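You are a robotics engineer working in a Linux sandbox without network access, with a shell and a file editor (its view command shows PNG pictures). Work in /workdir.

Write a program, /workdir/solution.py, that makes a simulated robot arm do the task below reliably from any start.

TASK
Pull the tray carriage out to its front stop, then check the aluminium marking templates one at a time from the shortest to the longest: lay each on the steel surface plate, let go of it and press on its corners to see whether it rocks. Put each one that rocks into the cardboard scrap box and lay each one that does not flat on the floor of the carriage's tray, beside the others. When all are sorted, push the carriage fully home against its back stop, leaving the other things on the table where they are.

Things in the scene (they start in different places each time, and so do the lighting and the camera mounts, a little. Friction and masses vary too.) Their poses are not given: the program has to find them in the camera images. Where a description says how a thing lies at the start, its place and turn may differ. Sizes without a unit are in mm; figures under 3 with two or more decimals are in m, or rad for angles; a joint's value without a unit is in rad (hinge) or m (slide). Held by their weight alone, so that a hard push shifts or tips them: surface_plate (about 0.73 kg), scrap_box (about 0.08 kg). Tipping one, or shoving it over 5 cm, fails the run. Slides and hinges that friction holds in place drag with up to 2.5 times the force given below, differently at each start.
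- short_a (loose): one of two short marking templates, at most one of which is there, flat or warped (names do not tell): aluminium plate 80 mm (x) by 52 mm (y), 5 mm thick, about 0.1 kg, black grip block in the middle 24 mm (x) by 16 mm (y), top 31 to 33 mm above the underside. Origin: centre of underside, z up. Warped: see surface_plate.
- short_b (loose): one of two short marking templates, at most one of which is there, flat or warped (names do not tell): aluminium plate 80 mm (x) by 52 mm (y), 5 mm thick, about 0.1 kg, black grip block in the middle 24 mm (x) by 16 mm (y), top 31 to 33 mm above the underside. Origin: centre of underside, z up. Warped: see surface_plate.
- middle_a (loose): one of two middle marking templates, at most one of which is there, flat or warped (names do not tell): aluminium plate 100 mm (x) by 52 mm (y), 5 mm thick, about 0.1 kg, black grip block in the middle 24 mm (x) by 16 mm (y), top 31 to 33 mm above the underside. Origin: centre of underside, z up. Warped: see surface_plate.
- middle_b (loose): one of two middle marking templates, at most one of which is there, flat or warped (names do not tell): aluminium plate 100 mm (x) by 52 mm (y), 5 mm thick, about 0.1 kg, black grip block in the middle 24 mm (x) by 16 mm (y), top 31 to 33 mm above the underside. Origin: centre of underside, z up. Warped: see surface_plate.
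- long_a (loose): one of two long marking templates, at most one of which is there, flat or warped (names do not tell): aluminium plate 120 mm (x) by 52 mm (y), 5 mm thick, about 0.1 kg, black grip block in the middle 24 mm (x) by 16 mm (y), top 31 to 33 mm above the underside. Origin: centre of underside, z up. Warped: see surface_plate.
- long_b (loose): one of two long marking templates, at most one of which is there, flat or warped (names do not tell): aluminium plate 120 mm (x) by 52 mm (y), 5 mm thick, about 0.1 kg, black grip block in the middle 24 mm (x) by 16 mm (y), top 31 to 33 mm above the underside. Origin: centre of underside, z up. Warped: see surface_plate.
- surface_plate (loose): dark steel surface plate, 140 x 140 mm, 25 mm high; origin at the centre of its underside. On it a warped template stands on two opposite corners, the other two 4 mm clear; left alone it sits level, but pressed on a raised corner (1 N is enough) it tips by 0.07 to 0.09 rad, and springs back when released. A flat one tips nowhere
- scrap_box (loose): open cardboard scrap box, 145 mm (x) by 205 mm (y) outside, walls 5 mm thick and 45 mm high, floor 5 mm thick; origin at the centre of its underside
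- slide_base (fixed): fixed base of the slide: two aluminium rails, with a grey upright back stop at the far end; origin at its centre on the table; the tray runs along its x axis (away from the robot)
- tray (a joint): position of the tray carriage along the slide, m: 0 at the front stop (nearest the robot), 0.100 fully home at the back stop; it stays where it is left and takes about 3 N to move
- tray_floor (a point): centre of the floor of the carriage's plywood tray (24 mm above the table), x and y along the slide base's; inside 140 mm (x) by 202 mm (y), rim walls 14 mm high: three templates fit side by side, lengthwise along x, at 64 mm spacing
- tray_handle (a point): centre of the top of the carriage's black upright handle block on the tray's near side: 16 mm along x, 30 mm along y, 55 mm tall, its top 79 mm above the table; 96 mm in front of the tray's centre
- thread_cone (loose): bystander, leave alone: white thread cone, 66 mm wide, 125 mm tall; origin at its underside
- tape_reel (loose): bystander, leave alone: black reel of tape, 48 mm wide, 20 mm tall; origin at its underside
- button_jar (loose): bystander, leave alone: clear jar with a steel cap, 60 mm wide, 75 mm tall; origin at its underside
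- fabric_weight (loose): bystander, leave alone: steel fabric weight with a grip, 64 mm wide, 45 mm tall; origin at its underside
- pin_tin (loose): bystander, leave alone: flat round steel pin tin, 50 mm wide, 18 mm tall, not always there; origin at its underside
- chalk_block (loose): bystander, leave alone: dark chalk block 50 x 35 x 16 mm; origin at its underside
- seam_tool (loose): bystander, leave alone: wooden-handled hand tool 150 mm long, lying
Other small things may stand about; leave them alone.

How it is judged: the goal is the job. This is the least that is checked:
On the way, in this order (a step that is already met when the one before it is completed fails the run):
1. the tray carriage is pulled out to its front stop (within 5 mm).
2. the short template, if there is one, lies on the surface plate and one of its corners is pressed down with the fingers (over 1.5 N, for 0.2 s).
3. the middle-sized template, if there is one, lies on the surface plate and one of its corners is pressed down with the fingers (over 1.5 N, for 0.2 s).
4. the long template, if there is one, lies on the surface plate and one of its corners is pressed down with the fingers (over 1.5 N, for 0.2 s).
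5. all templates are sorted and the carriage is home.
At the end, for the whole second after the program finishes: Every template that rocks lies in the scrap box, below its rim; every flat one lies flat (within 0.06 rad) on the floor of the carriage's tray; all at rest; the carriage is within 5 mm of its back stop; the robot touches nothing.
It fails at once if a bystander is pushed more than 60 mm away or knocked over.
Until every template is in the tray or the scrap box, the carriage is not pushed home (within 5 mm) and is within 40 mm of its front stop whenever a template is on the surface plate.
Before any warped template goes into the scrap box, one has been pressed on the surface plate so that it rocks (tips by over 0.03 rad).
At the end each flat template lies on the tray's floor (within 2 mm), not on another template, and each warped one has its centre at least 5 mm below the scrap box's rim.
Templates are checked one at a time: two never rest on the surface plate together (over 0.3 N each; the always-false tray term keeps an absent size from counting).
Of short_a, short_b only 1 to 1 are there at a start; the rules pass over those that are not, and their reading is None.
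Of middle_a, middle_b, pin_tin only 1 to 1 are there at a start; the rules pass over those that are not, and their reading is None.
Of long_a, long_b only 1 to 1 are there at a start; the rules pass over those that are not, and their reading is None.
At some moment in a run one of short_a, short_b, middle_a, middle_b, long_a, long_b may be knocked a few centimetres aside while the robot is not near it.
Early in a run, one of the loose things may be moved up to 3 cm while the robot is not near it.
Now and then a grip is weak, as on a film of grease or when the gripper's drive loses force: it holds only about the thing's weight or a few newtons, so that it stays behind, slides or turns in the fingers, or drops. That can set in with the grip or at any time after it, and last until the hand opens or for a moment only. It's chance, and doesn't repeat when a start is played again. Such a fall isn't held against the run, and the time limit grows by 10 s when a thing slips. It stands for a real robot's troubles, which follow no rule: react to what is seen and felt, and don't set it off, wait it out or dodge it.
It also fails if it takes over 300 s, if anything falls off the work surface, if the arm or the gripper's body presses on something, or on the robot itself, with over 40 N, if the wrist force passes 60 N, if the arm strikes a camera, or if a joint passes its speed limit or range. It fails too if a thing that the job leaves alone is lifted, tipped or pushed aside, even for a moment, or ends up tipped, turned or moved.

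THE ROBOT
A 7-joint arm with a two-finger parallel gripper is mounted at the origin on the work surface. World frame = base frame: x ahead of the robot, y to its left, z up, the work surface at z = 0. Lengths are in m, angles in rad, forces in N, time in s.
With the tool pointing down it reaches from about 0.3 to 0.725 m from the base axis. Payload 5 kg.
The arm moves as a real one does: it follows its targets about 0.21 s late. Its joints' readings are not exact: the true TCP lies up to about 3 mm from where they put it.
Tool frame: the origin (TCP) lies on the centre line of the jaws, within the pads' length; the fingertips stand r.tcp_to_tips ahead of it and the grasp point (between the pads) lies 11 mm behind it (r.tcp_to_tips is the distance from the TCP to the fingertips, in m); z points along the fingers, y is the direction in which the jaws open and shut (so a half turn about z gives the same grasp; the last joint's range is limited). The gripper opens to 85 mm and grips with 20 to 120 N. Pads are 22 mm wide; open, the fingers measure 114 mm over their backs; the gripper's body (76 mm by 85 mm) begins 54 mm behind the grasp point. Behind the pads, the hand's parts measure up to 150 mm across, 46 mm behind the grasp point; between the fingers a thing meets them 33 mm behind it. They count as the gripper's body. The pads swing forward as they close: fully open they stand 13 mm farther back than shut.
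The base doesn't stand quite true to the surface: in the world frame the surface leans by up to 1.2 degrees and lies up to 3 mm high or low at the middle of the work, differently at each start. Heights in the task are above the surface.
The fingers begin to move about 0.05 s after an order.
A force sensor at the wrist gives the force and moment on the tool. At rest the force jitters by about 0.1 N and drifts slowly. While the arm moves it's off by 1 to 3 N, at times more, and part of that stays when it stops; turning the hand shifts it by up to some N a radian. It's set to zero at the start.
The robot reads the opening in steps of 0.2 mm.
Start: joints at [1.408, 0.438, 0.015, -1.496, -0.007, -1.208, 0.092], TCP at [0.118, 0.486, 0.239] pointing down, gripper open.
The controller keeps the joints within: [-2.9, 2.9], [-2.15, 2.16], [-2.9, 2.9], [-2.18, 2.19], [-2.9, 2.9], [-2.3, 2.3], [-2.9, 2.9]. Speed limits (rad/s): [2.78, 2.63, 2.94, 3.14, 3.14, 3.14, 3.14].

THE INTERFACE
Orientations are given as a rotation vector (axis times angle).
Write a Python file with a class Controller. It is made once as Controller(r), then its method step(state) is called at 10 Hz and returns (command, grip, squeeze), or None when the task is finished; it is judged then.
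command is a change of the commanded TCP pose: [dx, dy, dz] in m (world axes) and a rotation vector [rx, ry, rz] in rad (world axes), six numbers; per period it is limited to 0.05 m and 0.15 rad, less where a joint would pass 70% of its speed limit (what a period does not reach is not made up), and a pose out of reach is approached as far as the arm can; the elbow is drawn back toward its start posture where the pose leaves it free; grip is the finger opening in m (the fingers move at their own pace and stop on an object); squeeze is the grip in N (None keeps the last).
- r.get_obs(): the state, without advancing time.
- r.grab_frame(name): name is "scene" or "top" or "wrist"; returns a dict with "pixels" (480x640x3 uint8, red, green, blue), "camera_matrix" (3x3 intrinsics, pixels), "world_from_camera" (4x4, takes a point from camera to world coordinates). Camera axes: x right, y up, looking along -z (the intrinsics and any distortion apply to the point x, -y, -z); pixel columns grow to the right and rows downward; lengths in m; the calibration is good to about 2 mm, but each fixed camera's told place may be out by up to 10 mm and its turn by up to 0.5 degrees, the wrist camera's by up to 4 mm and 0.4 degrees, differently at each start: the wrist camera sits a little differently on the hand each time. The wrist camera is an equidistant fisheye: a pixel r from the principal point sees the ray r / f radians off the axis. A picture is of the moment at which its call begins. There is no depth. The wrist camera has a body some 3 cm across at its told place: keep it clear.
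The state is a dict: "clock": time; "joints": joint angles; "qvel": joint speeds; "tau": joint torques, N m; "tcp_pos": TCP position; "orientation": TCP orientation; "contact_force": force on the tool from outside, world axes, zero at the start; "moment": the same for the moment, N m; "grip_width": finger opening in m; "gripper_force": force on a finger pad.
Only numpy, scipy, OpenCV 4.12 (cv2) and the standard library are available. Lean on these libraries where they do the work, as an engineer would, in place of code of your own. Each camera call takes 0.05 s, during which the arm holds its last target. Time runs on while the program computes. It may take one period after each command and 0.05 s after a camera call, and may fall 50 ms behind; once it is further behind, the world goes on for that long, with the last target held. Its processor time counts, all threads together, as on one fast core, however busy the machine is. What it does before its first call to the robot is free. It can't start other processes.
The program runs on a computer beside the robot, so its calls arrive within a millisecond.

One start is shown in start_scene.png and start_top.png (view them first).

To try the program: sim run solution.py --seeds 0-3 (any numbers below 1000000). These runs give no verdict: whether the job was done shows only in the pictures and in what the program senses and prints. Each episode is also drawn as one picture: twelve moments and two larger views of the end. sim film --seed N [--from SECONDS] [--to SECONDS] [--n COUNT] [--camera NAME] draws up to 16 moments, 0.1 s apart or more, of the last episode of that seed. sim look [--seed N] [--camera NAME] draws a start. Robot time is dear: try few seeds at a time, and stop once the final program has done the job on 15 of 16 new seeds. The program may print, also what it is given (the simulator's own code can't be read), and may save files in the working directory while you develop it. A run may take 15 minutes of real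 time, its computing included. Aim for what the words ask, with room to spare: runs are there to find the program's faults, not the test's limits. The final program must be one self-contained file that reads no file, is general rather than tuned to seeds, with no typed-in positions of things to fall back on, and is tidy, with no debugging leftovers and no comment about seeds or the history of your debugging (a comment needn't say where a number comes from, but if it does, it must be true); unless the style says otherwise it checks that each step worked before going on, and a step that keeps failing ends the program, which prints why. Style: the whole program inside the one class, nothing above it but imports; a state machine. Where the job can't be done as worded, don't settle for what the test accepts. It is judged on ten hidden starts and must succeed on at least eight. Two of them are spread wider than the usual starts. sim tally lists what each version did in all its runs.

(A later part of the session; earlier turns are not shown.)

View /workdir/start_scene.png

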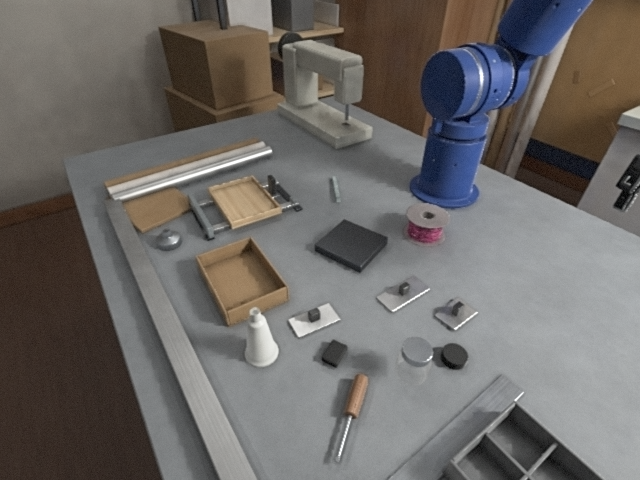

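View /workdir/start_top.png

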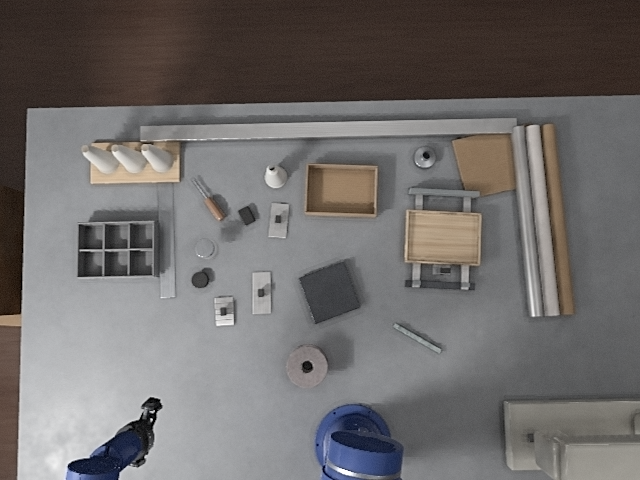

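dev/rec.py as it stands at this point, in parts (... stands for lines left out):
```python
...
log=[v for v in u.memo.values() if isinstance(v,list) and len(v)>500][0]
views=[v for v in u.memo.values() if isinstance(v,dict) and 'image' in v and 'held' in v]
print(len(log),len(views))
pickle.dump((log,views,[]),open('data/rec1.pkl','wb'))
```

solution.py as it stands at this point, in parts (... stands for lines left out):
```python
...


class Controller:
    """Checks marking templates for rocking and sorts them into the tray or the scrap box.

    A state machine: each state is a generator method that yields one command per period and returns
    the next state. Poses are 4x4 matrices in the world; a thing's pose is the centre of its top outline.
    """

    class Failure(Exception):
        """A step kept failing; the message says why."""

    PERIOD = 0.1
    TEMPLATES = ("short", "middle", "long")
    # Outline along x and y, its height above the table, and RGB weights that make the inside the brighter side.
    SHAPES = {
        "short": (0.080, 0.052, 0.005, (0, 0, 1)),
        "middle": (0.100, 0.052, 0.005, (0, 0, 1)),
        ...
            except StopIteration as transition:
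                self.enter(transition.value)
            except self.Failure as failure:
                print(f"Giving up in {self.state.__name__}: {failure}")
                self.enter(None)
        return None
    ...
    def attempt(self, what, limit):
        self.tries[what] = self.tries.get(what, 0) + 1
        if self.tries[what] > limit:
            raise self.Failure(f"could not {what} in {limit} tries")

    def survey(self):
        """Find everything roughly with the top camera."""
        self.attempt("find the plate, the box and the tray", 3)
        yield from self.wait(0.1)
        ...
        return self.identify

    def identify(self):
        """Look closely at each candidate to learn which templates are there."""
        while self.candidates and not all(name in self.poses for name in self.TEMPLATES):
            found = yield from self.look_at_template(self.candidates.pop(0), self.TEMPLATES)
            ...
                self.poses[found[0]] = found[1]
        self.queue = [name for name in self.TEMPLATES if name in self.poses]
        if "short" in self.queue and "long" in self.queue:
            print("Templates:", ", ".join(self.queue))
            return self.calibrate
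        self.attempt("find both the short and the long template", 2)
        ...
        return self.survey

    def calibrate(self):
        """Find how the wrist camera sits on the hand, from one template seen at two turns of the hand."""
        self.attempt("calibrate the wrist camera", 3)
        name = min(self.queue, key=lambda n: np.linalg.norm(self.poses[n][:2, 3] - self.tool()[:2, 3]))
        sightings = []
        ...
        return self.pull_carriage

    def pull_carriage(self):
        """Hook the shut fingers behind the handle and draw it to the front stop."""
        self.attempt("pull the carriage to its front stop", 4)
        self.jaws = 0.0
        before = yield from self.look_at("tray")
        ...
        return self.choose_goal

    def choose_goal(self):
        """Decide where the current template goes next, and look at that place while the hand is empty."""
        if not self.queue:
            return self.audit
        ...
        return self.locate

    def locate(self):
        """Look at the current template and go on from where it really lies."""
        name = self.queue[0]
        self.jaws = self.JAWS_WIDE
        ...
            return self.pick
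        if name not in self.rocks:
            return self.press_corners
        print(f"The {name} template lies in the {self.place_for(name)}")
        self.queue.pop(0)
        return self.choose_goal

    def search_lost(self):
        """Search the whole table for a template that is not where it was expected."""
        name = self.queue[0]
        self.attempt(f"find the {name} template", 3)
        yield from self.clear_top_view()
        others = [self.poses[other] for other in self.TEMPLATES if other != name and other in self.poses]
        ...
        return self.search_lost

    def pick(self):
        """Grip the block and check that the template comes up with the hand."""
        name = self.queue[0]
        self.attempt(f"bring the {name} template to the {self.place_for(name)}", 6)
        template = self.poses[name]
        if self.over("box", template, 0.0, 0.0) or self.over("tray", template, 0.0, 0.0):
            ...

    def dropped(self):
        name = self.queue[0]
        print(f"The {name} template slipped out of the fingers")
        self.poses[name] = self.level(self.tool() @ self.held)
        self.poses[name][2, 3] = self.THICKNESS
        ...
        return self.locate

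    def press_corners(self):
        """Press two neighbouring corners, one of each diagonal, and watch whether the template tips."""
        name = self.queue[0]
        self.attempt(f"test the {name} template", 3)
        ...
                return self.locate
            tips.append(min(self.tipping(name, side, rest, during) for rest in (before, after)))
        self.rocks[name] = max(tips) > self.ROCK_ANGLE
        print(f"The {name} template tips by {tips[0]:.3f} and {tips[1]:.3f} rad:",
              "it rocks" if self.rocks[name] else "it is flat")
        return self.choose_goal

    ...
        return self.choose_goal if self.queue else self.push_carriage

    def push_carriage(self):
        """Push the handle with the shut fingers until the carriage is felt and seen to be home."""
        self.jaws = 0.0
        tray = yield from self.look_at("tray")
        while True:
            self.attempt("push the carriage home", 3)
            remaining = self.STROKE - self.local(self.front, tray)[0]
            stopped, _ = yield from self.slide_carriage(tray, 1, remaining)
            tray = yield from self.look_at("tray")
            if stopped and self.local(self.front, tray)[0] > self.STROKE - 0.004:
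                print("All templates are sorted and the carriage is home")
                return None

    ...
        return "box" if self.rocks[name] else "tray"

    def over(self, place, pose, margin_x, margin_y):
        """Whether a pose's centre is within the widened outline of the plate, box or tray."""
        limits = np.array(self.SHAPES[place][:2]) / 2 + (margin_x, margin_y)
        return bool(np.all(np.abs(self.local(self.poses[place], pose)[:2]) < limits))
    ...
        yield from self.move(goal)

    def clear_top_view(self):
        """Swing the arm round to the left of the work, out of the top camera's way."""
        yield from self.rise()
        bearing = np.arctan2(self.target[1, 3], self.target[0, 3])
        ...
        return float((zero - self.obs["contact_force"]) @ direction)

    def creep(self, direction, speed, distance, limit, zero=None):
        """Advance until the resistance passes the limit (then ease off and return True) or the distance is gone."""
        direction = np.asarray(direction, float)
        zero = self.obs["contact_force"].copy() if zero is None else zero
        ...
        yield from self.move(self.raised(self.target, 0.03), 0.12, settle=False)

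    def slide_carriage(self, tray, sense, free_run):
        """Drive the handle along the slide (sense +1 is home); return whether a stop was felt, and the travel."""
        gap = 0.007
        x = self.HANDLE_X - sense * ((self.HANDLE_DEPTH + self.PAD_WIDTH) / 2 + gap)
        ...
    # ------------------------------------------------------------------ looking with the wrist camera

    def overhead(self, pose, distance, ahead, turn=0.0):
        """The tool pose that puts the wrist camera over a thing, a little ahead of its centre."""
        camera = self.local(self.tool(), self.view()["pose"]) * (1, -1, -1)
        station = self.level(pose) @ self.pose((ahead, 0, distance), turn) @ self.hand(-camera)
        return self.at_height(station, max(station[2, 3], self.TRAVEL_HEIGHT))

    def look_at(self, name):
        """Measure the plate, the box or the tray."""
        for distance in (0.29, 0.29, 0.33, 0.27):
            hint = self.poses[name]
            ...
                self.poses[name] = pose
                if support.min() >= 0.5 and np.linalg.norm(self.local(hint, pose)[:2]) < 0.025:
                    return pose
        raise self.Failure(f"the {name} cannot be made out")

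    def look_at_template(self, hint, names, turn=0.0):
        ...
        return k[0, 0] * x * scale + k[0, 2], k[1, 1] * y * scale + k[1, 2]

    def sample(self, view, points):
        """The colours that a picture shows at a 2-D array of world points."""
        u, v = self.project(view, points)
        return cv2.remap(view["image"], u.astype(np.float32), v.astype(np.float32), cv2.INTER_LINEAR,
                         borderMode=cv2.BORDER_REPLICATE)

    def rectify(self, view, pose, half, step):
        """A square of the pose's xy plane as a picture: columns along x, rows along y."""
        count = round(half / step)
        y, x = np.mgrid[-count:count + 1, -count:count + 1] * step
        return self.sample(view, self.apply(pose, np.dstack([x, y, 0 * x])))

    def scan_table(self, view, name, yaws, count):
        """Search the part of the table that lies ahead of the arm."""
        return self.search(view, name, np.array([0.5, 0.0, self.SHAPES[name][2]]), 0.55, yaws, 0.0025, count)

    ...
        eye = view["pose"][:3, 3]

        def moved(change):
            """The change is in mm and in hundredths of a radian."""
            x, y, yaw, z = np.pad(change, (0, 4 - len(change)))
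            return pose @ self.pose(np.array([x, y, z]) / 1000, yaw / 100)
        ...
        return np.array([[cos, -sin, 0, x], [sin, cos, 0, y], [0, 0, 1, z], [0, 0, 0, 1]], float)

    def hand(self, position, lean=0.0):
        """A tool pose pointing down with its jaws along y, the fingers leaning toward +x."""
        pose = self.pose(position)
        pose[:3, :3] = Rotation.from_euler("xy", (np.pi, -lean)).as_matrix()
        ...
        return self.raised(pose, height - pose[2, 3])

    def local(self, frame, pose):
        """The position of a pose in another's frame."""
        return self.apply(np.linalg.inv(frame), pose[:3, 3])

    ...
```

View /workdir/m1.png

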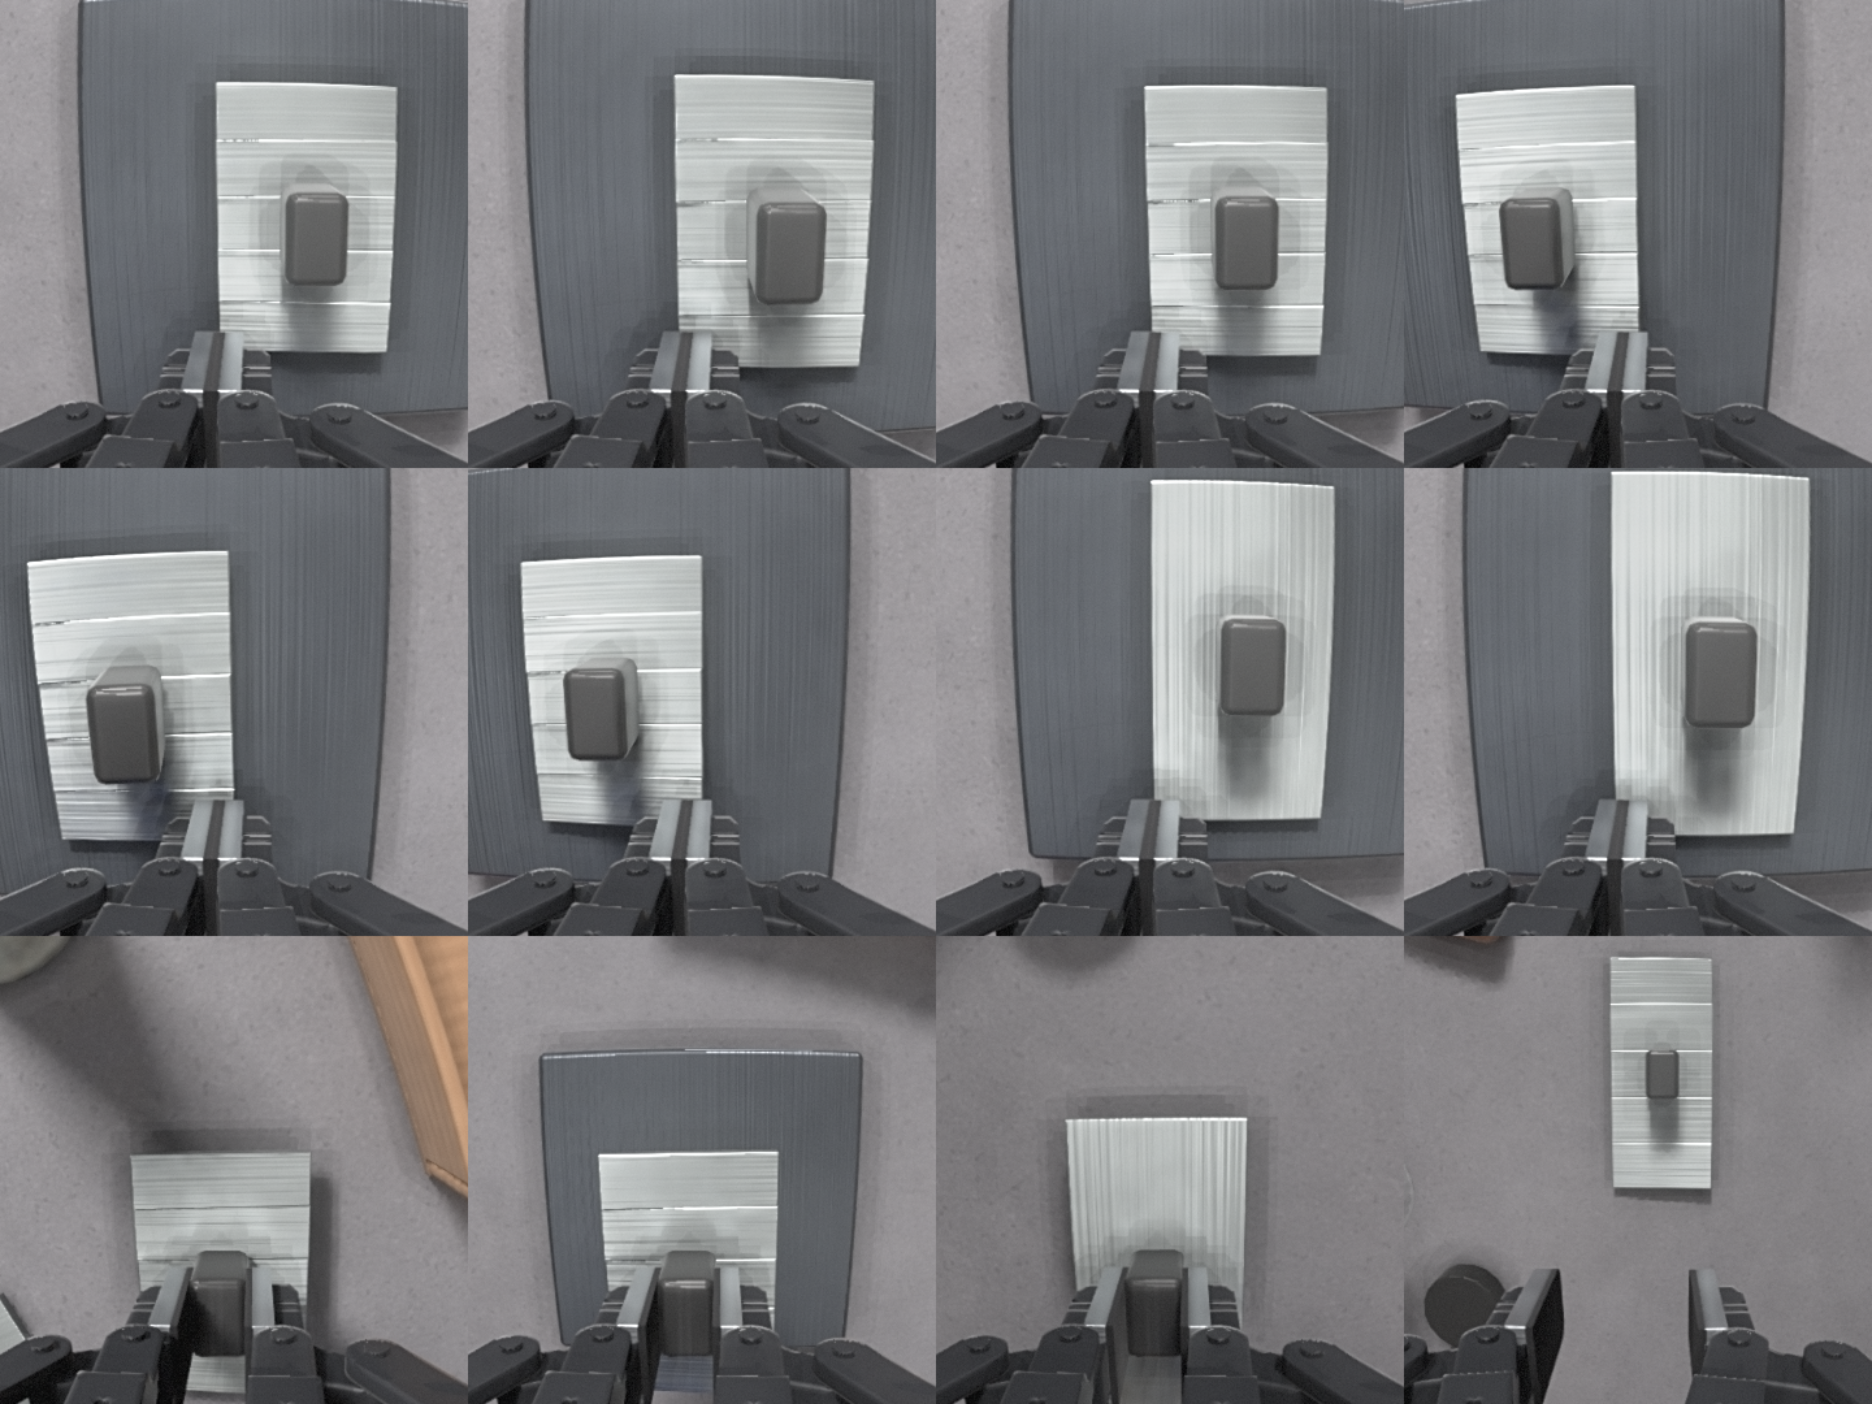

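```bash
cd /workdir; rm data/run_* data/ev_*; cat > solution.py <<'E'
import itertools

import cv2
import numpy as np
from scipy.ndimage import gaussian_filter1d
from scipy.optimize import least_squares
from scipy.spatial.transform import Rotation


class Controller:
    """Checks marking templates for rocking and sorts them into the tray or the scrap box.

    A state machine: each state is a generator method that yields one command per period and returns
    the next state (None when the program is over).

        survey -> identify -> calibrate -> pull_carriage -> choose_goal -> locate
        locate -> pick -> carry -> lay -> locate    until the template lies where it should
        locate -> press_corners -> choose_goal      when it lies untested on the surface plate
        locate -> choose_goal -> push_carriage      when the last one is sorted
        dropped, search_lost -> locate              recovery

    Poses are 4x4 matrices in the world; a thing's pose is the centre of its outline as seen from above.
    """

    class Failure(Exception):
        """A step kept failing; the message says why."""

    TEMPLATES = ("short", "middle", "long")
    # Outline along x and y, its height above the table, and RGB weights that make the inside the brighter side.
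    SHAPES = {
        "short": (0.080, 0.052, 0.005, (0, 0, 1)),
        "middle": (0.100, 0.052, 0.005, (0, 0, 1)),
        "long": (0.120, 0.052, 0.005, (0, 0, 1)),
        "plate": (0.140, 0.140, 0.020, (-1 / 3, -1 / 3, -1 / 3)),
        "box": (0.145, 0.205, 0.045, (1, 0, -1)),
        "tray": (0.150, 0.212, 0.038, (1, 0, -1)),
    }
    # Height of the supporting face over the outline; the plate's rounded edges put its outline below its face.
    FLOOR = {"plate": 0.005, "box": -0.040, "tray": -0.014}
    SLOTS = {"box": (-0.063, -0.004, 0.055), "tray": (0.064, 0.0, -0.064)}
    WALL = 0.005
    THICKNESS = 0.005
    BLOCK_SIZE, BLOCK_RISE = (0.024, 0.016), 0.026
    HANDLE_X, HANDLE_DEPTH, HANDLE_RISE = -0.096, 0.016, 0.041
    STROKE = 0.100

    PERIOD = 0.1
    DOWN = np.array([0.0, 0.0, -1.0])
    PAD_WIDTH = 0.022
    JAWS_WIDE, JAWS_NARROW = 0.034, 0.026
    FIRM_GRIP, LIGHT_GRIP = 45.0, 20.0
    TIP_GAP = 0.009
    TRAVEL_HEIGHT, CARRY_HEIGHT = 0.150, 0.118
    EASY_REACH = 0.69
    TOUCH_FORCE, PRESS_FORCE, BUMP_FORCE, STOP_FORCE = 3.5, 6.0, 7.0, 13.0
    FLAT_BELOW, ROCKS_ABOVE = 0.025, 0.04

    def __init__(self, r):
        cv2.setNumThreads(1)
        self.robot = r
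        self.obs = None
        self.target = None              # commanded tool pose
        self.jaws = 0.085
        self.squeeze = self.LIGHT_GRIP
        self.mount_shift = np.zeros(3)  # correction of the wrist camera's told place, in its own axes
        self.poses = {}                 # last known pose of each thing
        self.candidates = []
        self.queue = []                 # templates still to be sorted, the current one first
        self.rocks = {}                 # verdict of each tested template
        self.slots = {}                 # sideways place of each template in the box or the tray
        self.front = None               # pose of the tray at its front stop
        self.goal = None                # where the current template is to lie next
        self.held = None                # pose of the gripped template in the tool frame
        self.grip_sighting = None       # where the wrist camera saw it just after gripping
        self.tries = {}
        self.state = self.activity = None
        self.enter(self.survey)

    # ------------------------------------------------------------------ state machine

    def step(self, state):
        self.obs = state
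        if self.target is None:
            self.target = self.tool()
        if self.held is not None and state["grip_width"] < 0.7 * self.BLOCK_SIZE[1]:
            self.enter(self.dropped)
        while self.state is not None:
            try:
                return next(self.activity), self.jaws, self.squeeze
            except StopIteration as transition:
                self.enter(transition.value)
            except self.Failure as failure:
                print(f"Giving up in {self.state.__name__}: {failure}")
                self.enter(None)
        return None

    def enter(self, state):
        self.state = state
        self.activity = state() if state else None

    def attempt(self, what, limit):
        """Count a try at something and return its number; too many end the program."""
        self.tries[what] = self.tries.get(what, 0) + 1
        if self.tries[what] > limit:
            raise self.Failure(f"could not {what} in {limit} tries")
        return self.tries[what]

    # ------------------------------------------------------------------ states

    def survey(self):
        """Find everything roughly with the top camera."""
        if self.attempt("find the plate, the box, the tray and the short and long templates", 3) > 1:
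            yield from self.clear_top_view()
        view = self.view("top")
        plate, = self.scan_table(view, "plate", np.arange(-0.78, 0.79, 0.06), 1)
        bins = self.scan_table(view, "box", np.arange(-0.8, 0.81, 0.05), 2)
        if min(score for score, _ in [plate] + bins) < 0.3:
            return self.survey
        # Box and tray are alike in size; the plywood is the brighter.
        box, tray = sorted((pose for _, pose in bins), key=lambda p: self.rectify(view, p, 0.06, 0.003).mean())
        self.poses.update(plate=plate[1], box=self.fit(view, "box", box, 3)[0], tray=self.at_height(tray, 0.038))
        self.candidates = [pose for pose in self.spot_templates(view) if not (
            self.over("tray", pose, 0.09, 0.0) or self.over("box", pose) or self.over("plate", pose))][:5]
        return self.identify

    def identify(self):
        """Look closely at each candidate to learn which templates are there."""
        missing = [name for name in self.TEMPLATES if name not in self.poses]
        while self.candidates and missing:
            name = yield from self.look_at_template(self.candidates.pop(0), self.TEMPLATES)
            missing = [other for other in missing if other != name]
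        if "short" in missing or "long" in missing:
            return self.survey
        self.queue = [name for name in self.TEMPLATES if name in self.poses]
        print("Templates:", ", ".join(self.queue))
        return self.calibrate

    def calibrate(self):
        """Find how the wrist camera sits on the hand, from one template seen at two turns of the hand."""
        nearest = sorted(self.queue, key=lambda name: self.distance(self.poses[name], self.tool()))
        name = nearest[(self.attempt("calibrate the wrist camera", 3) - 1) % len(nearest)]
        quarter = np.copysign(np.pi / 2, self.bearing(self.poses[name]) - self.yaw_of(self.poses[name]))
        turns, places = [], []
        for turn in (0.0, quarter):
            if not (yield from self.look_at_template(self.poses[name], [name], turn)):
                return self.calibrate
            turns.append(self.view()["pose"][:3, :3])
            places.append(self.poses[name][:3, 3])
        shift = np.linalg.lstsq(turns[0] - turns[1], places[1] - places[0], rcond=0.2)[0]
        if np.linalg.norm(shift) > 0.010:
            return self.calibrate
        self.mount_shift = shift
        return self.pull_carriage

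    def pull_carriage(self):
        """Hook the shut fingers behind the handle and draw it to the front stop."""
        self.attempt("pull the carriage to its front stop", 4)
        self.jaws = 0.0
        before = yield from self.look_at("tray")
        stopped, travel = yield from self.slide_carriage(-1, 0.0)
        after = yield from self.look_at("tray")
        if not stopped or abs(self.local(before, after)[0] + travel) > 0.008:
            return self.pull_carriage
        self.front = after
        return self.choose_goal

    def choose_goal(self):
        """Decide where the current template goes next, and look at that place while the hand is empty."""
        place = self.place_for(self.queue[0]) if self.queue else "tray"
        if self.queue:
            pose = yield from self.look_at(place)
            if place == "tray" and self.local(self.front, pose)[0] > 0.010:
                return self.pull_carriage
        for other in self.sorted_into(place):
            seen = yield from self.look_at_template(self.poses[other], [other])
            if not seen or not self.lies_well(other, 0.008):
                self.queue.insert(0, other)
                return self.choose_goal
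        if not self.queue:
            return self.push_carriage
        name = self.queue[0]
        x = y = 0.0
        if place != "plate":
            y = self.slots.setdefault(name, self.SLOTS[place][len(self.sorted_into(place))])
        if place == "box":
            x = -max(0.0, (self.SHAPES["box"][0] - self.SHAPES[name][0]) / 2 - self.WALL - 0.012)
        self.goal = self.poses[place] @ self.pose((x, y, self.FLOOR[place] + self.THICKNESS))
        return self.locate

    def locate(self):
        """Look at the current template and go on from where it really lies."""
        name = self.queue[0]
        self.jaws = self.JAWS_WIDE
        if not (yield from self.look_at_template(self.poses[name], [name])):
            return self.search_lost
        if not self.lies_well(name, 0.006):
            return self.pick
        if name not in self.rocks:
            return self.press_corners
        print(f"The {name} template lies in the {self.place_for(name)}")
        self.queue.pop(0)
        return self.choose_goal

    def pick(self):
        """Grip the block and check that the template comes up with the hand."""
        name = self.queue[0]
        tries = self.attempt(f"bring the {name} template to the {self.place_for(name)}", 6)
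        template = self.poses[name]
        level = self.is_level(template)
        if level and any(self.over(place, template, 0.04, 0.04) for place in ("box", "tray")):
            self.jaws = self.JAWS_NARROW
        lean = self.lean_to_reach(template, self.goal) if level else 0.0
        grasp = template @ self.hand((0, 0, self.TIP_GAP + self.robot.tcp_to_tips), lean)
        up = template[:3, 2]
        ready = self.pose(0.028 * up) @ grasp
        yield from self.move(self.at_height(ready, max(self.CARRY_HEIGHT, ready[2, 3] + 0.03)), settle=False)
        if not (yield from self.move(ready)):
            raise self.Failure(f"the {name} template is out of reach")
        if (yield from self.creep(-up, 0.03 if level else 0.008, 0.028, self.BUMP_FORCE)):
            yield from self.let_go()
            return self.locate
        self.squeeze = self.LIGHT_GRIP
        yield from self.set_jaws(0.0)
        if abs(self.obs["grip_width"] - self.BLOCK_SIZE[1]) > 0.0035:
            yield from self.let_go()
            return self.locate
        self.squeeze = self.FIRM_GRIP
        self.held = np.linalg.inv(self.tool()) @ template
        self.held[1, 3] = 0.0
        self.grip_sighting = self.sight_held()
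        yield from self.move(self.raised(self.target, 0.014), 0.08)
        if tries <= 3 and level and self.grip_sighting is not None and self.has_slipped():
            print(f"The {name} template slid in the fingers; gripping it afresh")
            yield from self.set_down(grasp, 0.014)
            return self.locate
        return self.carry

    def carry(self):
        """Take the template over its goal, just high enough to clear the things on the way."""
        yield from self.move(self.at_height(self.target, self.CARRY_HEIGHT), 0.2, settle=False)
        if not (yield from self.move(self.at_height(self.goal @ np.linalg.inv(self.held), self.CARRY_HEIGHT), 0.25)):
            raise self.Failure(f"the {self.place_for(self.queue[0])} is out of reach")
        return self.lay

    def lay(self):
        """Set the template down; feel for the floor from higher up if its place in the fingers is in doubt."""
        margin = 0.009 if self.is_level(self.poses[self.queue[0]]) else 0.020
        if self.has_slipped():
            print(f"The {self.queue[0]} template may have slid in the fingers; lowering it slowly")
            margin = 0.045
        yield from self.set_down(self.goal @ np.linalg.inv(self.held), margin)
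        self.poses[self.queue[0]] = self.goal
        return self.locate

    def press_corners(self):
        """Press two neighbouring corners, one of each diagonal, and watch whether the template tips."""
        name = self.queue[0]
        self.attempt(f"tell whether the {name} template rocks", 4)
        length, width = self.SHAPES[name][:2]
        self.jaws = 0.0
        tips = []
        for side in (1, -1):
            above = self.poses[name] @ self.hand(
                (-length / 2 + 0.001, side * (width / 2 - 0.003), self.robot.tcp_to_tips + 0.010))
            if not tips:
                yield from self.move(self.raised(above, 0.04), settle=False)
            yield from self.move(above, 0.15)
            before = self.block_top(name, side)
            pressed = yield from self.press(0.022)
            during = self.block_top(name, side)
            yield from self.move(above, 0.05)
            after = self.block_top(name, side)
            if not pressed or any(top is None for top in (before, during, after)):
                return self.locate
            # Tipping moves the block's top toward the pressed corner and back again; sliding does not.
            toward = np.array([-width, side * length]) / np.hypot(length, width)
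            tips.append(min((during - rest) @ toward for rest in (before, after)) / (self.BLOCK_RISE + self.THICKNESS))
        if self.FLAT_BELOW < max(tips) < self.ROCKS_ABOVE:
            return self.locate
        self.rocks[name] = max(tips) >= self.ROCKS_ABOVE
        print(f"The {name} template tips by {tips[0]:.3f} and {tips[1]:.3f} rad:",
              "it rocks" if self.rocks[name] else "it is flat")
        return self.choose_goal

    def push_carriage(self):
        """Push the handle with the shut fingers until the carriage is felt and seen to be home."""
        self.jaws = 0.0
        tray = yield from self.look_at("tray")
        while True:
            self.attempt("push the carriage home", 3)
            stopped, _ = yield from self.slide_carriage(1, self.STROKE - self.local(self.front, tray)[0])
            tray = yield from self.look_at("tray")
            if stopped and self.local(self.front, tray)[0] > self.STROKE - 0.004:
                print("All templates are sorted and the carriage is home")
                return None

    def dropped(self):
        """The fingers have shut on nothing: stop and look for the template below the hand."""
        name = self.queue[0]
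        print(f"The {name} template slipped out of the fingers")
        self.poses[name] = self.at_height(self.level(self.tool() @ self.held), self.THICKNESS)
        self.held = None
        yield from self.rise()
        return self.choose_goal

    def search_lost(self):
        """Search the whole table for a template that is not where it was expected."""
        name = self.queue[0]
        self.attempt(f"find the {name} template", 3)
        yield from self.clear_top_view()
        spots = [spot for spot in self.spot_templates(self.view("top")) if not self.is_another(name, spot)]
        for spot in spots[:3]:
            if (yield from self.look_at_template(spot, [name])):
                return self.locate
        return self.search_lost

    # ------------------------------------------------------------------ judging where things lie

    def place_for(self, name):
        if name not in self.rocks:
            return "plate"
        return "box" if self.rocks[name] else "tray"

    def sorted_into(self, place):
        return [name for name in self.slots if self.place_for(name) == place and name not in self.queue]

    def over(self, place, pose, margin_x=0.0, margin_y=0.0):
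        """Whether a pose's centre is within the widened outline of the plate, box or tray."""
        limits = np.array(self.SHAPES[place][:2]) / 2 + (margin_x, margin_y)
        return bool(np.all(np.abs(self.local(self.poses[place], pose)[:2]) < limits))

    def is_another(self, name, pose):
        """Whether a template of another size is known to lie at this pose."""
        return any(self.distance(self.poses[other], pose) < 0.025
                   for other in self.TEMPLATES if other != name and other in self.poses)

    def lies_well(self, name, slot_tolerance):
        """Whether a template lies level on the floor of its place, within its edges and within its slot."""
        place, pose = self.place_for(name), self.poses[name]
        half = np.array([*self.SHAPES[name][:2], 0]) / 2
        corners = self.apply(np.linalg.inv(self.poses[place]) @ pose,
                             half * [(1, 1, 0), (1, -1, 0), (-1, 1, 0), (-1, -1, 0)])
        if not self.is_level(pose) or abs(corners[0, 2] - self.FLOOR[place] - self.THICKNESS) > 0.009:
            return False
        limits = np.array(self.SHAPES[place][:2]) / 2 - (0.002 if place == "plate" else self.WALL - 0.002)
        if np.any(np.abs(corners[:, :2]) > limits):
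            return False
        if place == "plate":
            return abs(self.wrap(self.yaw_of(pose) - self.bearing(pose))) < 1.2
        return bool(np.all(np.abs(corners[:, 1] - self.slots[name]) < half[1] + slot_tolerance))

    # ------------------------------------------------------------------ motion

    def tool(self):
        pose = self.pose(self.obs["tcp_pos"])
        pose[:3, :3] = Rotation.from_rotvec(self.obs["orientation"]).as_matrix()
        return pose

    def lean_to_reach(self, *poses):
        """How far the fingers should lean outward to reach the farthest pose with a bent elbow."""
        return np.clip(4 * (max(np.hypot(*pose[:2, 3]) for pose in poses) - self.EASY_REACH), 0.0, 0.3)

    def command(self, shift=(0, 0, 0), turn=(0, 0, 0)):
        self.target[:3, 3] += shift
        self.target[:3, :3] = Rotation.from_rotvec(turn).as_matrix() @ self.target[:3, :3]
        return np.r_[shift, turn].astype(float)

    def wait(self, seconds):
        for _ in range(round(seconds / self.PERIOD)):
            yield self.command()

    def settle(self):
        yield from self.wait(0.3)
        for _ in range(10):
            if np.abs(self.obs["qvel"]).max() < 0.015:
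                return
            yield self.command()

    def move(self, goal, speed=0.35, settle=True):
        """Move in a straight line with a smooth start and stop; return whether the hand got there."""
        for _ in range(3):
            shift, turn = self.difference(self.target, goal)
            distance, angle = np.linalg.norm(shift), np.linalg.norm(turn)
            duration = max(1.5 * distance / speed, 1.5 * angle / 1.3, 2 * np.sqrt(distance))
            phase = np.linspace(0, 1, int(duration / self.PERIOD) + 2)
            for share in np.diff(phase * phase * (3 - 2 * phase)):
                yield self.command(shift * share, turn * share)
            if not settle:
                return True
            yield from self.settle()
            if not self.is_near(goal, 0.0035):
                yield from self.wait(0.3)
            if self.is_near(goal, 0.0035):
                return True
            # The controller does not make up what it could not follow, so aim again from the true pose.
            self.target = self.tool()
        return self.is_near(goal, 0.005)

    def is_near(self, goal, tolerance):
        shift, turn = self.difference(self.tool(), goal)
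        return np.linalg.norm(shift) < tolerance and np.linalg.norm(turn) < 6 * tolerance

    def rise(self):
        if self.target[2, 3] < self.TRAVEL_HEIGHT - 0.005:
            yield from self.move(self.at_height(self.target, self.TRAVEL_HEIGHT), settle=False)

    def travel(self, goal):
        yield from self.rise()
        yield from self.move(goal)

    def clear_top_view(self):
        """Swing the arm round to the left of the work, out of the top camera's way."""
        yield from self.rise()
        for angle in np.linspace(self.bearing(self.target), 1.35, 3)[1:]:
            yield from self.move(self.pose((0, 0, 0), angle) @ self.hand((0.5, 0, 0.24)), settle=False)
        yield from self.settle()

    def resistance(self, direction, zero):
        return float((zero - self.obs["contact_force"]) @ direction)

    def creep(self, direction, speed, distance, limit, zero=None):
        """Advance until the resistance passes the limit (then ease off and return True) or the distance is gone."""
        zero = self.obs["contact_force"].copy() if zero is None else zero
        count = max(1, int(np.ceil(distance / speed / self.PERIOD)))
        for stride in [distance / count] * count + [0.0] * 3:
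            yield self.command(direction * stride)
            if self.resistance(direction, zero) > limit:
                lead = (self.target[:3, 3] - self.obs["tcp_pos"]) @ direction
                yield self.command(-direction * np.clip(lead, 0.0, 0.35 * speed))
                return True
        return False

    def press(self, distance):
        """Press down and hold the pressing force for over half a second; return whether it was held."""
        zero = self.obs["contact_force"].copy()
        if not (yield from self.creep(self.DOWN, 0.004, distance, self.TOUCH_FORCE)):
            return False
        steady = 0
        for _ in range(40):
            force = self.resistance(self.DOWN, zero)
            steady = steady + 1 if force > self.PRESS_FORCE else 0
            if steady > 6:
                return True
            yield self.command(self.DOWN * np.clip((1.7 * self.PRESS_FORCE - force) * 3e-5, -0.0001, 0.0003))
        return False

    def set_jaws(self, opening):
        self.jaws = opening
        yield from self.wait(0.2)
        for _ in range(15):
            previous = self.obs["grip_width"]
            yield self.command()
            if abs(self.obs["grip_width"] - previous) < 0.0003:
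                return

    def set_down(self, rest, margin):
        """Lower the held template toward a tool pose, the last margin by feel, and let go."""
        # A light grip lets the block slide in the fingers if the template meets something early.
        self.squeeze = self.LIGHT_GRIP
        free = self.target[2, 3] - rest[2, 3] - margin
        if free < 0.002 or not (yield from self.creep(self.DOWN, 0.04, free, self.BUMP_FORCE)):
            yield from self.creep(self.DOWN, 0.005 if margin < 0.03 else 0.008, margin + 0.010, self.TOUCH_FORCE)
        yield from self.let_go()

    def let_go(self):
        self.held = None
        yield from self.set_jaws(max(self.jaws, self.JAWS_NARROW))
        yield from self.move(self.pose(-0.03 * self.target[:3, 2]) @ self.target, 0.12, settle=False)

    def slide_carriage(self, sense, free_run):
        """Drive the handle along the slide (sense +1 is home); return whether a stop was felt, and the travel."""
        tray, gap = self.poses["tray"], 0.007
        x = self.HANDLE_X - sense * ((self.HANDLE_DEPTH + self.PAD_WIDTH) / 2 + gap)
        start = tray @ self.hand((x, 0, self.HANDLE_RISE - 0.018 + self.robot.tcp_to_tips))
        direction = sense * tray[:3, 0]
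        yield from self.move(self.raised(start, 0.03))
        if (yield from self.creep(self.DOWN, 0.03, 0.03, self.BUMP_FORCE)):
            return False, 0.0
        zero = self.obs["contact_force"].copy()
        stopped = False
        if free_run > 0.02:
            stopped = yield from self.creep(direction, 0.03, gap + free_run - 0.008, self.STOP_FORCE, zero)
        if not stopped:
            stopped = yield from self.creep(direction, 0.009, self.STROKE + 2 * gap, self.STOP_FORCE, zero)
        travel = (self.obs["tcp_pos"] - start[:3, 3]) @ direction - gap
        yield from self.move(self.pose(-direction * gap) @ self.target, 0.05, settle=False)
        yield from self.wait(0.3)
        self.poses["tray"] = self.pose(direction * travel) @ tray
        return stopped, travel

    # ------------------------------------------------------------------ looking with the wrist camera

    def overhead(self, pose, distance, ahead, turn=0.0, lean=0.0):
        """The tool pose that puts the wrist camera over a thing, a little ahead of its centre."""
        camera = self.local(self.tool(), self.view()["pose"])
        eye = pose @ self.pose((ahead, 0, 0), turn) @ self.hand((0, 0, 0), lean) @ self.pose((0, 0, -distance))
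        station = eye @ self.pose(-camera)
        return self.pose(pose[:3, 2] * max(0.0, self.TRAVEL_HEIGHT - station[2, 3]) / pose[2, 2]) @ station

    def look_at(self, name):
        """Measure the plate, the box or the tray."""
        for distance in (0.29, 0.29, 0.32, 0.27):
            hint = self.poses[name]
            yield from self.travel(self.overhead(hint, distance, 0.025, lean=min(self.lean_to_reach(hint), 0.2)))
            view = self.view()
            yaws = self.yaw_of(hint) + np.arange(-0.4, 0.41, 0.04)
            (score, pose), = self.search(view, name, hint[:3, 3], 0.06, yaws, 0.002, 1)
            pose, seen = self.fit(view, name, pose)
            if score > 0.25 and abs(pose[2, 3] - self.SHAPES[name][2]) < 0.02:
                self.poses[name] = pose
                sides = np.sort(seen.reshape(4, -1).mean(axis=1))
                if sides[1] >= 0.5 and sides.mean() > 0.6 and self.distance(hint, pose) < 0.03:
                    return pose
        raise self.Failure(f"the {name} cannot be made out")

    def look_at_template(self, hint, names, turn=0.0):
        """Measure a template of one of the given sizes near the hint; return its name, or None."""
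        for _ in range(3):
            yield from self.travel(self.overhead(hint, 0.25, 0.0 if turn else 0.005, turn))
            name, pose = self.recognise(self.view(), hint, names)
            if name:
                self.poses[name] = pose
            if pose is None or (self.distance(hint, pose) < 0.02 and hint[:3, 2] @ pose[:3, 2] > 0.99):
                break
            hint = pose
        return name

    def recognise(self, view, hint, names):
        """The name and pose of a template near the hint; failing that, None and the likeliest pose (or None)."""
        yaws = self.bearing(hint) + np.arange(-1.57, 1.57, 0.07)
        guesses = []
        # The longest goes first, because marks across a long template can look like the ends of a shorter one.
        for name in reversed(names):
            for score, rough in self.search(view, name, hint[:3, 3], 0.08 if len(names) == 1 else 0.05, yaws, 0.002, 3):
                if score < 0.25 or self.is_another(name, rough):
                    continue
                guesses.append((score, rough))
                pose, match = self.fit_template(view, name, rough, 4)
                if match > 0.75:
                    return name, pose
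        if len(names) == 1 and self.front is not None:
            pose, match = self.fit_fallen(view, names[0], hint, yaws)
            if match > 0.7:
                return names[0], pose
        return None, max(guesses, key=lambda guess: guess[0])[1] if guesses else None

    def fit_fallen(self, view, name, hint, yaws):
        """The best pose and match of a template that may lie at any height or lean on something."""
        guesses = []
        for height, roll, pitch in itertools.product((0.008, 0.02, 0.032, 0.045), (0, 0.35, 0.6), (0, 0.3, 0.55)):
            centre = np.r_[hint[:2, 3], height]
            guesses += [(score, rough, roll, pitch)
                        for score, rough in self.search(view, name, centre, 0.07, yaws, 0.003, 2, roll, pitch)
                        if not self.is_another(name, rough)]
        starts = [] if self.is_level(hint) else [hint]
        for _, rough, roll, pitch in sorted(guesses, key=lambda guess: -guess[0])[:8]:
            roll, pitch = max(roll, 0.15), max(pitch, 0.12)
            starts += [rough @ self.tilt(*angles) for angles in itertools.product((roll, -roll), (pitch, -pitch))]
        fits = [self.fit_template(view, name, start, 6) for start in starts]
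        pose, match = max(fits, key=lambda result: result[1], default=(None, 0.0))
        if match > 0.7 and pose[2, 2] > np.cos(0.1):
            level_pose, level_match = self.fit_template(view, name, self.level(pose), 4)
            if level_match > 0.75:
                return level_pose, level_match
        return pose, match

    def fit_template(self, view, name, pose, freedoms):
        """Fit a template's outline and grip block; the match is the mean share seen, held down by the worst edge."""
        points, normals = self.outline(self.SHAPES[name][:2])
        block_points, block_normals = self.block_edges()
        # Only block edges whose side face is hidden from the camera show as a clean line against the plate.
        hidden = np.sum((block_points - self.local(pose, view["pose"])) * block_normals, axis=1) < 0.004
        model = np.vstack([points, block_points[hidden]]), np.vstack([normals, block_normals[hidden]])
        pose, seen = self.fit(view, name, pose, freedoms, model)
        shares = seen.reshape(-1, 6).mean(axis=1)
        plausible = pose[2, 2] > 0.65 and -0.015 < pose[2, 3] < 0.075
        return pose, plausible * (0.6 * shares.mean() + 0.4 * shares.min())

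    def block_top(self, name, side):
        """Where the block's top is, in the template's x and y, from the two edges away from a near corner."""
        points, normals = self.block_edges()
        pose, view = self.poses[name], self.view()
        found, strength = self.edges(view, name, pose, points, normals, 0.006)
        found = self.apply(np.linalg.inv(pose), found)
        x_edge, y_edge = normals[:, 0] > 0.5, normals[:, 1] * side > 0.5
        if min(np.median(strength[x_edge]), np.median(strength[y_edge])) < 3:
            return None
        return np.array([np.median(found[x_edge, 0]), np.median(found[y_edge, 1])])

    def sight_held(self):
        """Where the wrist camera sees the end of the gripped template that is ahead of the fingers, or None."""
        name, view = self.queue[0], self.view()
        length, width = self.SHAPES[name][:2]
        visible = length / 2 - 0.012
        points, normals = self.outline((visible, width))
        keep = normals[:, 0] > -0.5
        end = self.tool() @ self.held @ self.pose(((length - visible) / 2, 0, 0))
        pose, seen = self.fit(view, name, end, 4, (points[keep], normals[keep]))
        return self.local(view["pose"], pose) if seen.mean() > 0.6 else None

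    def has_slipped(self):
        now = self.sight_held()
        return now is None or self.grip_sighting is None or np.linalg.norm(now - self.grip_sighting) > 0.003

    # ------------------------------------------------------------------ image processing

    def view(self, camera="wrist"):
        frame = self.robot.grab_frame(camera)
        pose = np.array(frame["world_from_camera"])
        if camera == "wrist":
            pose = pose @ self.pose(self.mount_shift)
        return {"image": frame["pixels"].astype(np.float32), "matrix": frame["camera_matrix"],
                "pose": pose, "fisheye": camera == "wrist"}

    def project(self, view, points):
        x, y, z = np.moveaxis(self.apply(np.linalg.inv(view["pose"]), points) * (1, -1, -1), -1, 0)
        radius = np.hypot(x, y) + 1e-12
        scale = np.arctan2(radius, z) / radius if view["fisheye"] else 1 / z
        k = view["matrix"]
        return k[0, 0] * x * scale + k[0, 2], k[1, 1] * y * scale + k[1, 2]

    def sample(self, view, points):
        """The colours that a picture shows at a 2-D array of world points."""
        u, v = self.project(view, points)
        return cv2.remap(view["image"], u.astype(np.float32), v.astype(np.float32), cv2.INTER_LINEAR,
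                         borderMode=cv2.BORDER_REPLICATE)

    def rectify(self, view, pose, half, step):
        """A square of the pose's xy plane as a picture: columns along x, rows along y."""
        count = round(half / step)
        y, x = np.mgrid[-count:count + 1, -count:count + 1] * step
        return self.sample(view, self.apply(pose, np.dstack([x, y, 0 * x])))

    def scan_table(self, view, name, yaws, count):
        """Search the part of the table that lies ahead of the arm."""
        return self.search(view, name, np.array([0.5, 0.0, self.SHAPES[name][2]]), 0.55, yaws, 0.0025, count)

    def spot_templates(self, view):
        """Places within reach that look like a template, the likeliest first."""
        results = [result for name in self.TEMPLATES
                   for result in self.scan_table(view, name, np.arange(-1.57, 1.57, 0.1), 6)]
        spots = []
        for score, pose in sorted(results, key=lambda result: -result[0]):
            if (score > 0.35 and pose[0, 3] > 0.2 and 0.3 < np.hypot(*pose[:2, 3]) < 0.82
                    and all(self.distance(spot, pose) > 0.045 for spot in spots)):
                spots.append(self.pose(pose[:3, 3], self.bearing(pose) + self.wrap(
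                    2 * (self.yaw_of(pose) - self.bearing(pose))) / 2))
        return spots

    def search(self, view, name, centre, reach, yaws, step, count, roll=0.0, pitch=0.0):
        """The best (score, level pose) matches of an outline, foreshortened by roll and pitch, near a centre."""
        size_x, size_y = np.array(self.SHAPES[name][:2]) * np.cos([pitch, roll])
        half = reach + np.hypot(size_x, size_y) / 2 + 0.01
        colour = self.rectify(view, self.pose(centre), half, step)
        plane = colour @ np.float32(self.SHAPES[name][3])
        shape, middle = plane.shape, (len(plane) // 2,) * 2
        half_x, half_y = round(size_x / 2 / step), round(size_y / 2 / step)
        best, best_yaw = np.zeros_like(plane), np.zeros_like(plane)
        for yaw in yaws:
            turn = cv2.getRotationMatrix2D(middle, np.degrees(yaw), 1)
            image = cv2.warpAffine(plane, turn, shape, borderMode=cv2.BORDER_REPLICATE)
            dx, dy = cv2.Sobel(image, -1, 1, 0, scale=1 / 8), cv2.Sobel(image, -1, 0, 1, scale=1 / 8)
            norm = cv2.magnitude(dx, dy) + 3
            dx, dy = cv2.blur(dx / norm, (1, 2 * half_y - 1)), cv2.blur(dy / norm, (2 * half_x - 1, 1))
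            sides = [sign * np.roll(slope, sign * offset, axis)
                     for slope, offset, axis in ((dx, half_x, 1), (dy, half_y, 0)) for sign in (1, -1)]
            # A shadow or a highlight can reverse an edge's contrast; such an edge counts half.
            sides = [np.maximum(side, -0.5 * side) for side in sides]
            score = 0.75 * sum(sides) / 4 + 0.25 * np.minimum.reduce(sides)
            score = cv2.warpAffine(score, turn, shape, flags=cv2.INTER_LINEAR | cv2.WARP_INVERSE_MAP)
            best_yaw[score > best] = yaw
            best = np.maximum(best, score)

        def window(size):
            return (round(size / step) | 1,) * 2

        if name in self.TEMPLATES:
            block_level = self.rectify(view, self.pose(centre + (0, 0, self.BLOCK_RISE)), half, step)[..., 2]
            darkness = 1 - cv2.blur(block_level, window(0.014)) / (cv2.blur(plane, window(0.048)) + 1)
            darkness = cv2.dilate(darkness, np.ones(window(2 * self.BLOCK_RISE * np.sin(max(roll, pitch)))))
            best *= np.clip(darkness / 0.25, 0, 1)
        elif name == "plate" and not view["fisheye"]:
            value = colour.max(axis=2)
            best *= np.clip((1 - cv2.blur(value, window(0.11)) / np.percentile(value, 70)) / 0.3, 0, 1)
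        best *= cv2.circle(np.zeros(shape, np.uint8), middle, round(reach / step), 1, -1)
        results = []
        for _ in range(count):
            _, score, _, (column, row) = cv2.minMaxLoc(best)
            offset = np.array([column - middle[0], row - middle[1], 0]) * step
            results.append((score, self.pose(centre + offset, best_yaw[row, column])))
            cv2.circle(best, (column, row), round(0.8 * min(size_x, size_y) / step), 0, -1)
        return results

    @staticmethod
    def outline(size):
        """Six points on each side of a rectangle, and their outward normals."""
        size = np.array([*size, 0])
        normals = np.repeat([(1.0, 0, 0), (-1.0, 0, 0), (0, 1.0, 0), (0, -1.0, 0)], 6, axis=0)
        along = np.tile(np.linspace(-1, 1, 6), 4)[:, None] * np.cross(normals, (0, 0, 1))
        return normals * size / 2 + along * (0.45 * size - 0.004), normals

    def block_edges(self):
        """Points round the grip block's top in its template's frame; the normals point into the dark block."""
        points, normals = self.outline(self.BLOCK_SIZE)
        return points + (0, 0, self.BLOCK_RISE), -normals

    def edges(self, view, name, pose, points, normals, reach):
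        """The strongest edge, darkening along the normal, near each point: its world position and strength."""
        step = 0.0002
        offsets = np.arange(-reach - 0.002, reach + 0.002, step)
        lines = points[:, None] + offsets[:, None] * normals[:, None]
        tangents = np.cross(normals, (0, 0, 1))[:, None]
        profiles = np.mean([self.sample(view, self.apply(pose, lines + along * tangents))
                            for along in np.linspace(-0.003, 0.003, 7)], axis=0) @ np.float32(self.SHAPES[name][3])
        fall = -gaussian_filter1d(profiles, 0.0006 / step, axis=1, order=1) * (0.001 / step)
        fall = np.maximum(fall, -0.4 * fall) * (np.abs(offsets) <= reach)
        return self.apply(pose, points + offsets[fall.argmax(axis=1), None] * normals), fall.max(axis=1)

    def fit(self, view, name, pose, freedoms=4, model=None):
        """Refine the first so many of x, y, yaw, z, roll and pitch on the edges; also say which points are seen."""
        points, normals = model or self.outline(self.SHAPES[name][:2])
        on_block = points[:, 2] > 0

        def moved(change):
            """The change is in mm and in hundredths of a radian."""
            x, y, yaw, z, roll, pitch = np.r_[change, np.zeros(6 - freedoms)]
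            result = pose @ self.pose((x / 1000, y / 1000, z / 1000), yaw / 100)
            return result @ self.tilt(roll / 100, pitch / 100) if freedoms > 4 else result

        def misfit(change):
            """How many mm beside each model edge the ray to the found edge passes."""
            inverse = np.linalg.inv(moved(change))
            eye, ends = self.apply(inverse, view["pose"][:3, 3]), self.apply(inverse, found)
            hits = eye + (ends - eye) * ((eye[2] - points[:, 2:]) / (eye[2] - ends[:, 2:]))
            return np.sum((hits - points) * normals, axis=1) * 1000

        for reach in (0.007, 0.004, 0.003):
            found, strength = self.edges(view, name, pose, points, normals, reach)
            weight = np.clip(strength / 4, 0, 1) * np.where(on_block & (freedoms < 6), 0.1, 1)
            change = least_squares(lambda c: np.r_[misfit(c) * weight, 0.01 * c], np.zeros(freedoms),
                                   loss="soft_l1", f_scale=reach * 200, max_nfev=8).x
            tolerance = np.where(on_block | (name == "plate"), 2.0, 1.2)
            seen = (np.abs(misfit(change)) < tolerance) & (strength > 2)
            pose = moved(change)
        return pose, seen

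    # ------------------------------------------------------------------ geometry

    @staticmethod
    def pose(position, yaw=0.0):
        cos, sin = np.cos(yaw), np.sin(yaw)
        x, y, z = position
        return np.array([[cos, -sin, 0, x], [sin, cos, 0, y], [0, 0, 1, z], [0, 0, 0, 1]], float)

    @staticmethod
    def tilt(roll, pitch):
        pose = np.eye(4)
        pose[:3, :3] = Rotation.from_euler("xy", (roll, pitch)).as_matrix()
        return pose

    def hand(self, position, lean=0.0):
        """A tool pose pointing down with its jaws along y, the fingers leaning toward +x."""
        return self.pose(position) @ self.tilt(np.pi, -lean)

    def level(self, pose):
        return self.pose(pose[:3, 3], self.yaw_of(pose))

    def raised(self, pose, height):
        return self.pose((0, 0, height)) @ pose

    def at_height(self, pose, height):
        return self.raised(pose, height - pose[2, 3])

    def local(self, frame, pose):
        """The position of a pose in another's frame."""
        return self.apply(np.linalg.inv(frame), pose[:3, 3])

    @staticmethod
    def is_level(pose):
        return pose[2, 2] > 0.9999

    @staticmethod
    def yaw_of(pose):
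        return np.arctan2(pose[1, 0], pose[0, 0])

    @staticmethod
    def bearing(pose):
        return np.arctan2(pose[1, 3], pose[0, 3])

    @staticmethod
    def wrap(angle):
        return (angle + np.pi) % (2 * np.pi) - np.pi

    @staticmethod
    def distance(first, second):
        """The distance between two poses as seen from above."""
        return np.linalg.norm(first[:2, 3] - second[:2, 3])

    @staticmethod
    def apply(pose, points):
        return np.asarray(points) @ pose[:3, :3].T + pose[:3, 3]

    @staticmethod
    def difference(start, end):
        return end[:3, 3] - start[:3, 3], Rotation.from_matrix(end[:3, :3] @ start[:3, :3].T).as_rotvec()
E
sed -i 's/box=self.fit(view, "box", box, 3)\[0\], tray=self.at_height(tray, 0.038))/box=box, tray=self.at_height(tray, self.SHAPES["tray"][2]))/' solution.py
cat > dev/t_off.py <<'E'
import sys,pickle,time; sys.path.insert(0,'.')
from solution import *
np.set_printoptions(precision=4,suppress=True,linewidth=170)
log,views,_=pickle.load(open('data/rec1.pkl','rb'))
c=Controller(None)
def V(i):
    v=dict(views[i]); v['image']=v['image'].astype('f4'); return v
for i in (2,4,6,8,11,20,24,34,38,42,44,48,58,62,66,69):
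    v=V(i); hint=c.pose((*v['pose'][:2,3],0.03 if i in(24,34,48,58,62) else 0.005))
    t=time.time(); n,p=c.recognise(v,hint,c.TEMPLATES)
    print(i,n,p[:3,3],'%.2f'%c.fit_template(v,n,p,4)[1] if n else '','%.2f'%(time.time()-t),end=' ')
    if n:
        t=time.time();q,m=c.fit_template(v,n,p,6); print(q[:3,2],'%.2f'%m,end=' ')
        if i in (2,24,66): t=time.time();q,m=c.fit_fallen(v,n,hint,np.arange(-1.57,1.57,.07)); print('fallen',q[:3,3],q[2,2],m,time.time()-t,end='')
    print()
for i,side in [(25,1),(28,-1),(49,1),(52,-1)]:
    for k in range(3):
        v=V(i+k); c.view=lambda:v; c.poses=v['poses']; print(c.block_top(v['name'],side)*1000,end=' ')
    print()
for i in (21,22,35,36,45,46,59,60):
    v=V(i); c.view=lambda:v; c.queue=[v['name']]; c.held=v['held']; c.tool=lambda:v['tool']; print(i,c.sight_held())
E
python3 dev/t_off.py
```

```text
2 middle [0.3548 0.2547 0.0072] 1.00 0.07 [0.0139 0.0028 0.9999] 1.00 fallen [0.3548 0.2547 0.0072] 1.0 1.0 0.8547403812408447
4 short [0.6358 0.1748 0.0041] 1.00 0.09 [ 0.0155 -0.0017  0.9999] 1.00 
6 middle [ 0.574   0.2746 -0.003 ] 0.92 0.06 [-0.2339 -0.0208  0.972 ] 0.82 
8 long [0.5864 0.2762 0.0054] 0.84 0.04 [ 0.0144 -0.0075  0.9999] 0.76 
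11 None [0.5925 0.2764 0.005 ]  0.08 
20 short [0.6369 0.1708 0.0042] 1.00 0.09 [ 0.0213 -0.0033  0.9998] 1.00 
24 short [0.4827 0.0413 0.0335] 1.00 0.11 [ 0.0169 -0.0059  0.9998] 1.00 fallen [0.4826 0.0413 0.0334] 1.0 1.0 0.8217289447784424
34 short [0.48   0.0408 0.0334] 1.00 0.09 [ 0.0182 -0.0044  0.9998] 1.00 
38 short [ 0.6988 -0.0661  0.0091] 1.00 0.12 [ 0.0166 -0.0045  0.9999] 1.00 
Traceback (most recent call last):
  File "/workdir/dev/t_off.py", line 11, in <module>
    print(i,n,p[:3,3],'%.2f'%c.fit_template(v,n,p,4)[1] if n else '','%.2f'%(time.time()-t),end=' ')
              ~^^^^^^
TypeError: 'NoneType' object is not subscriptable
```

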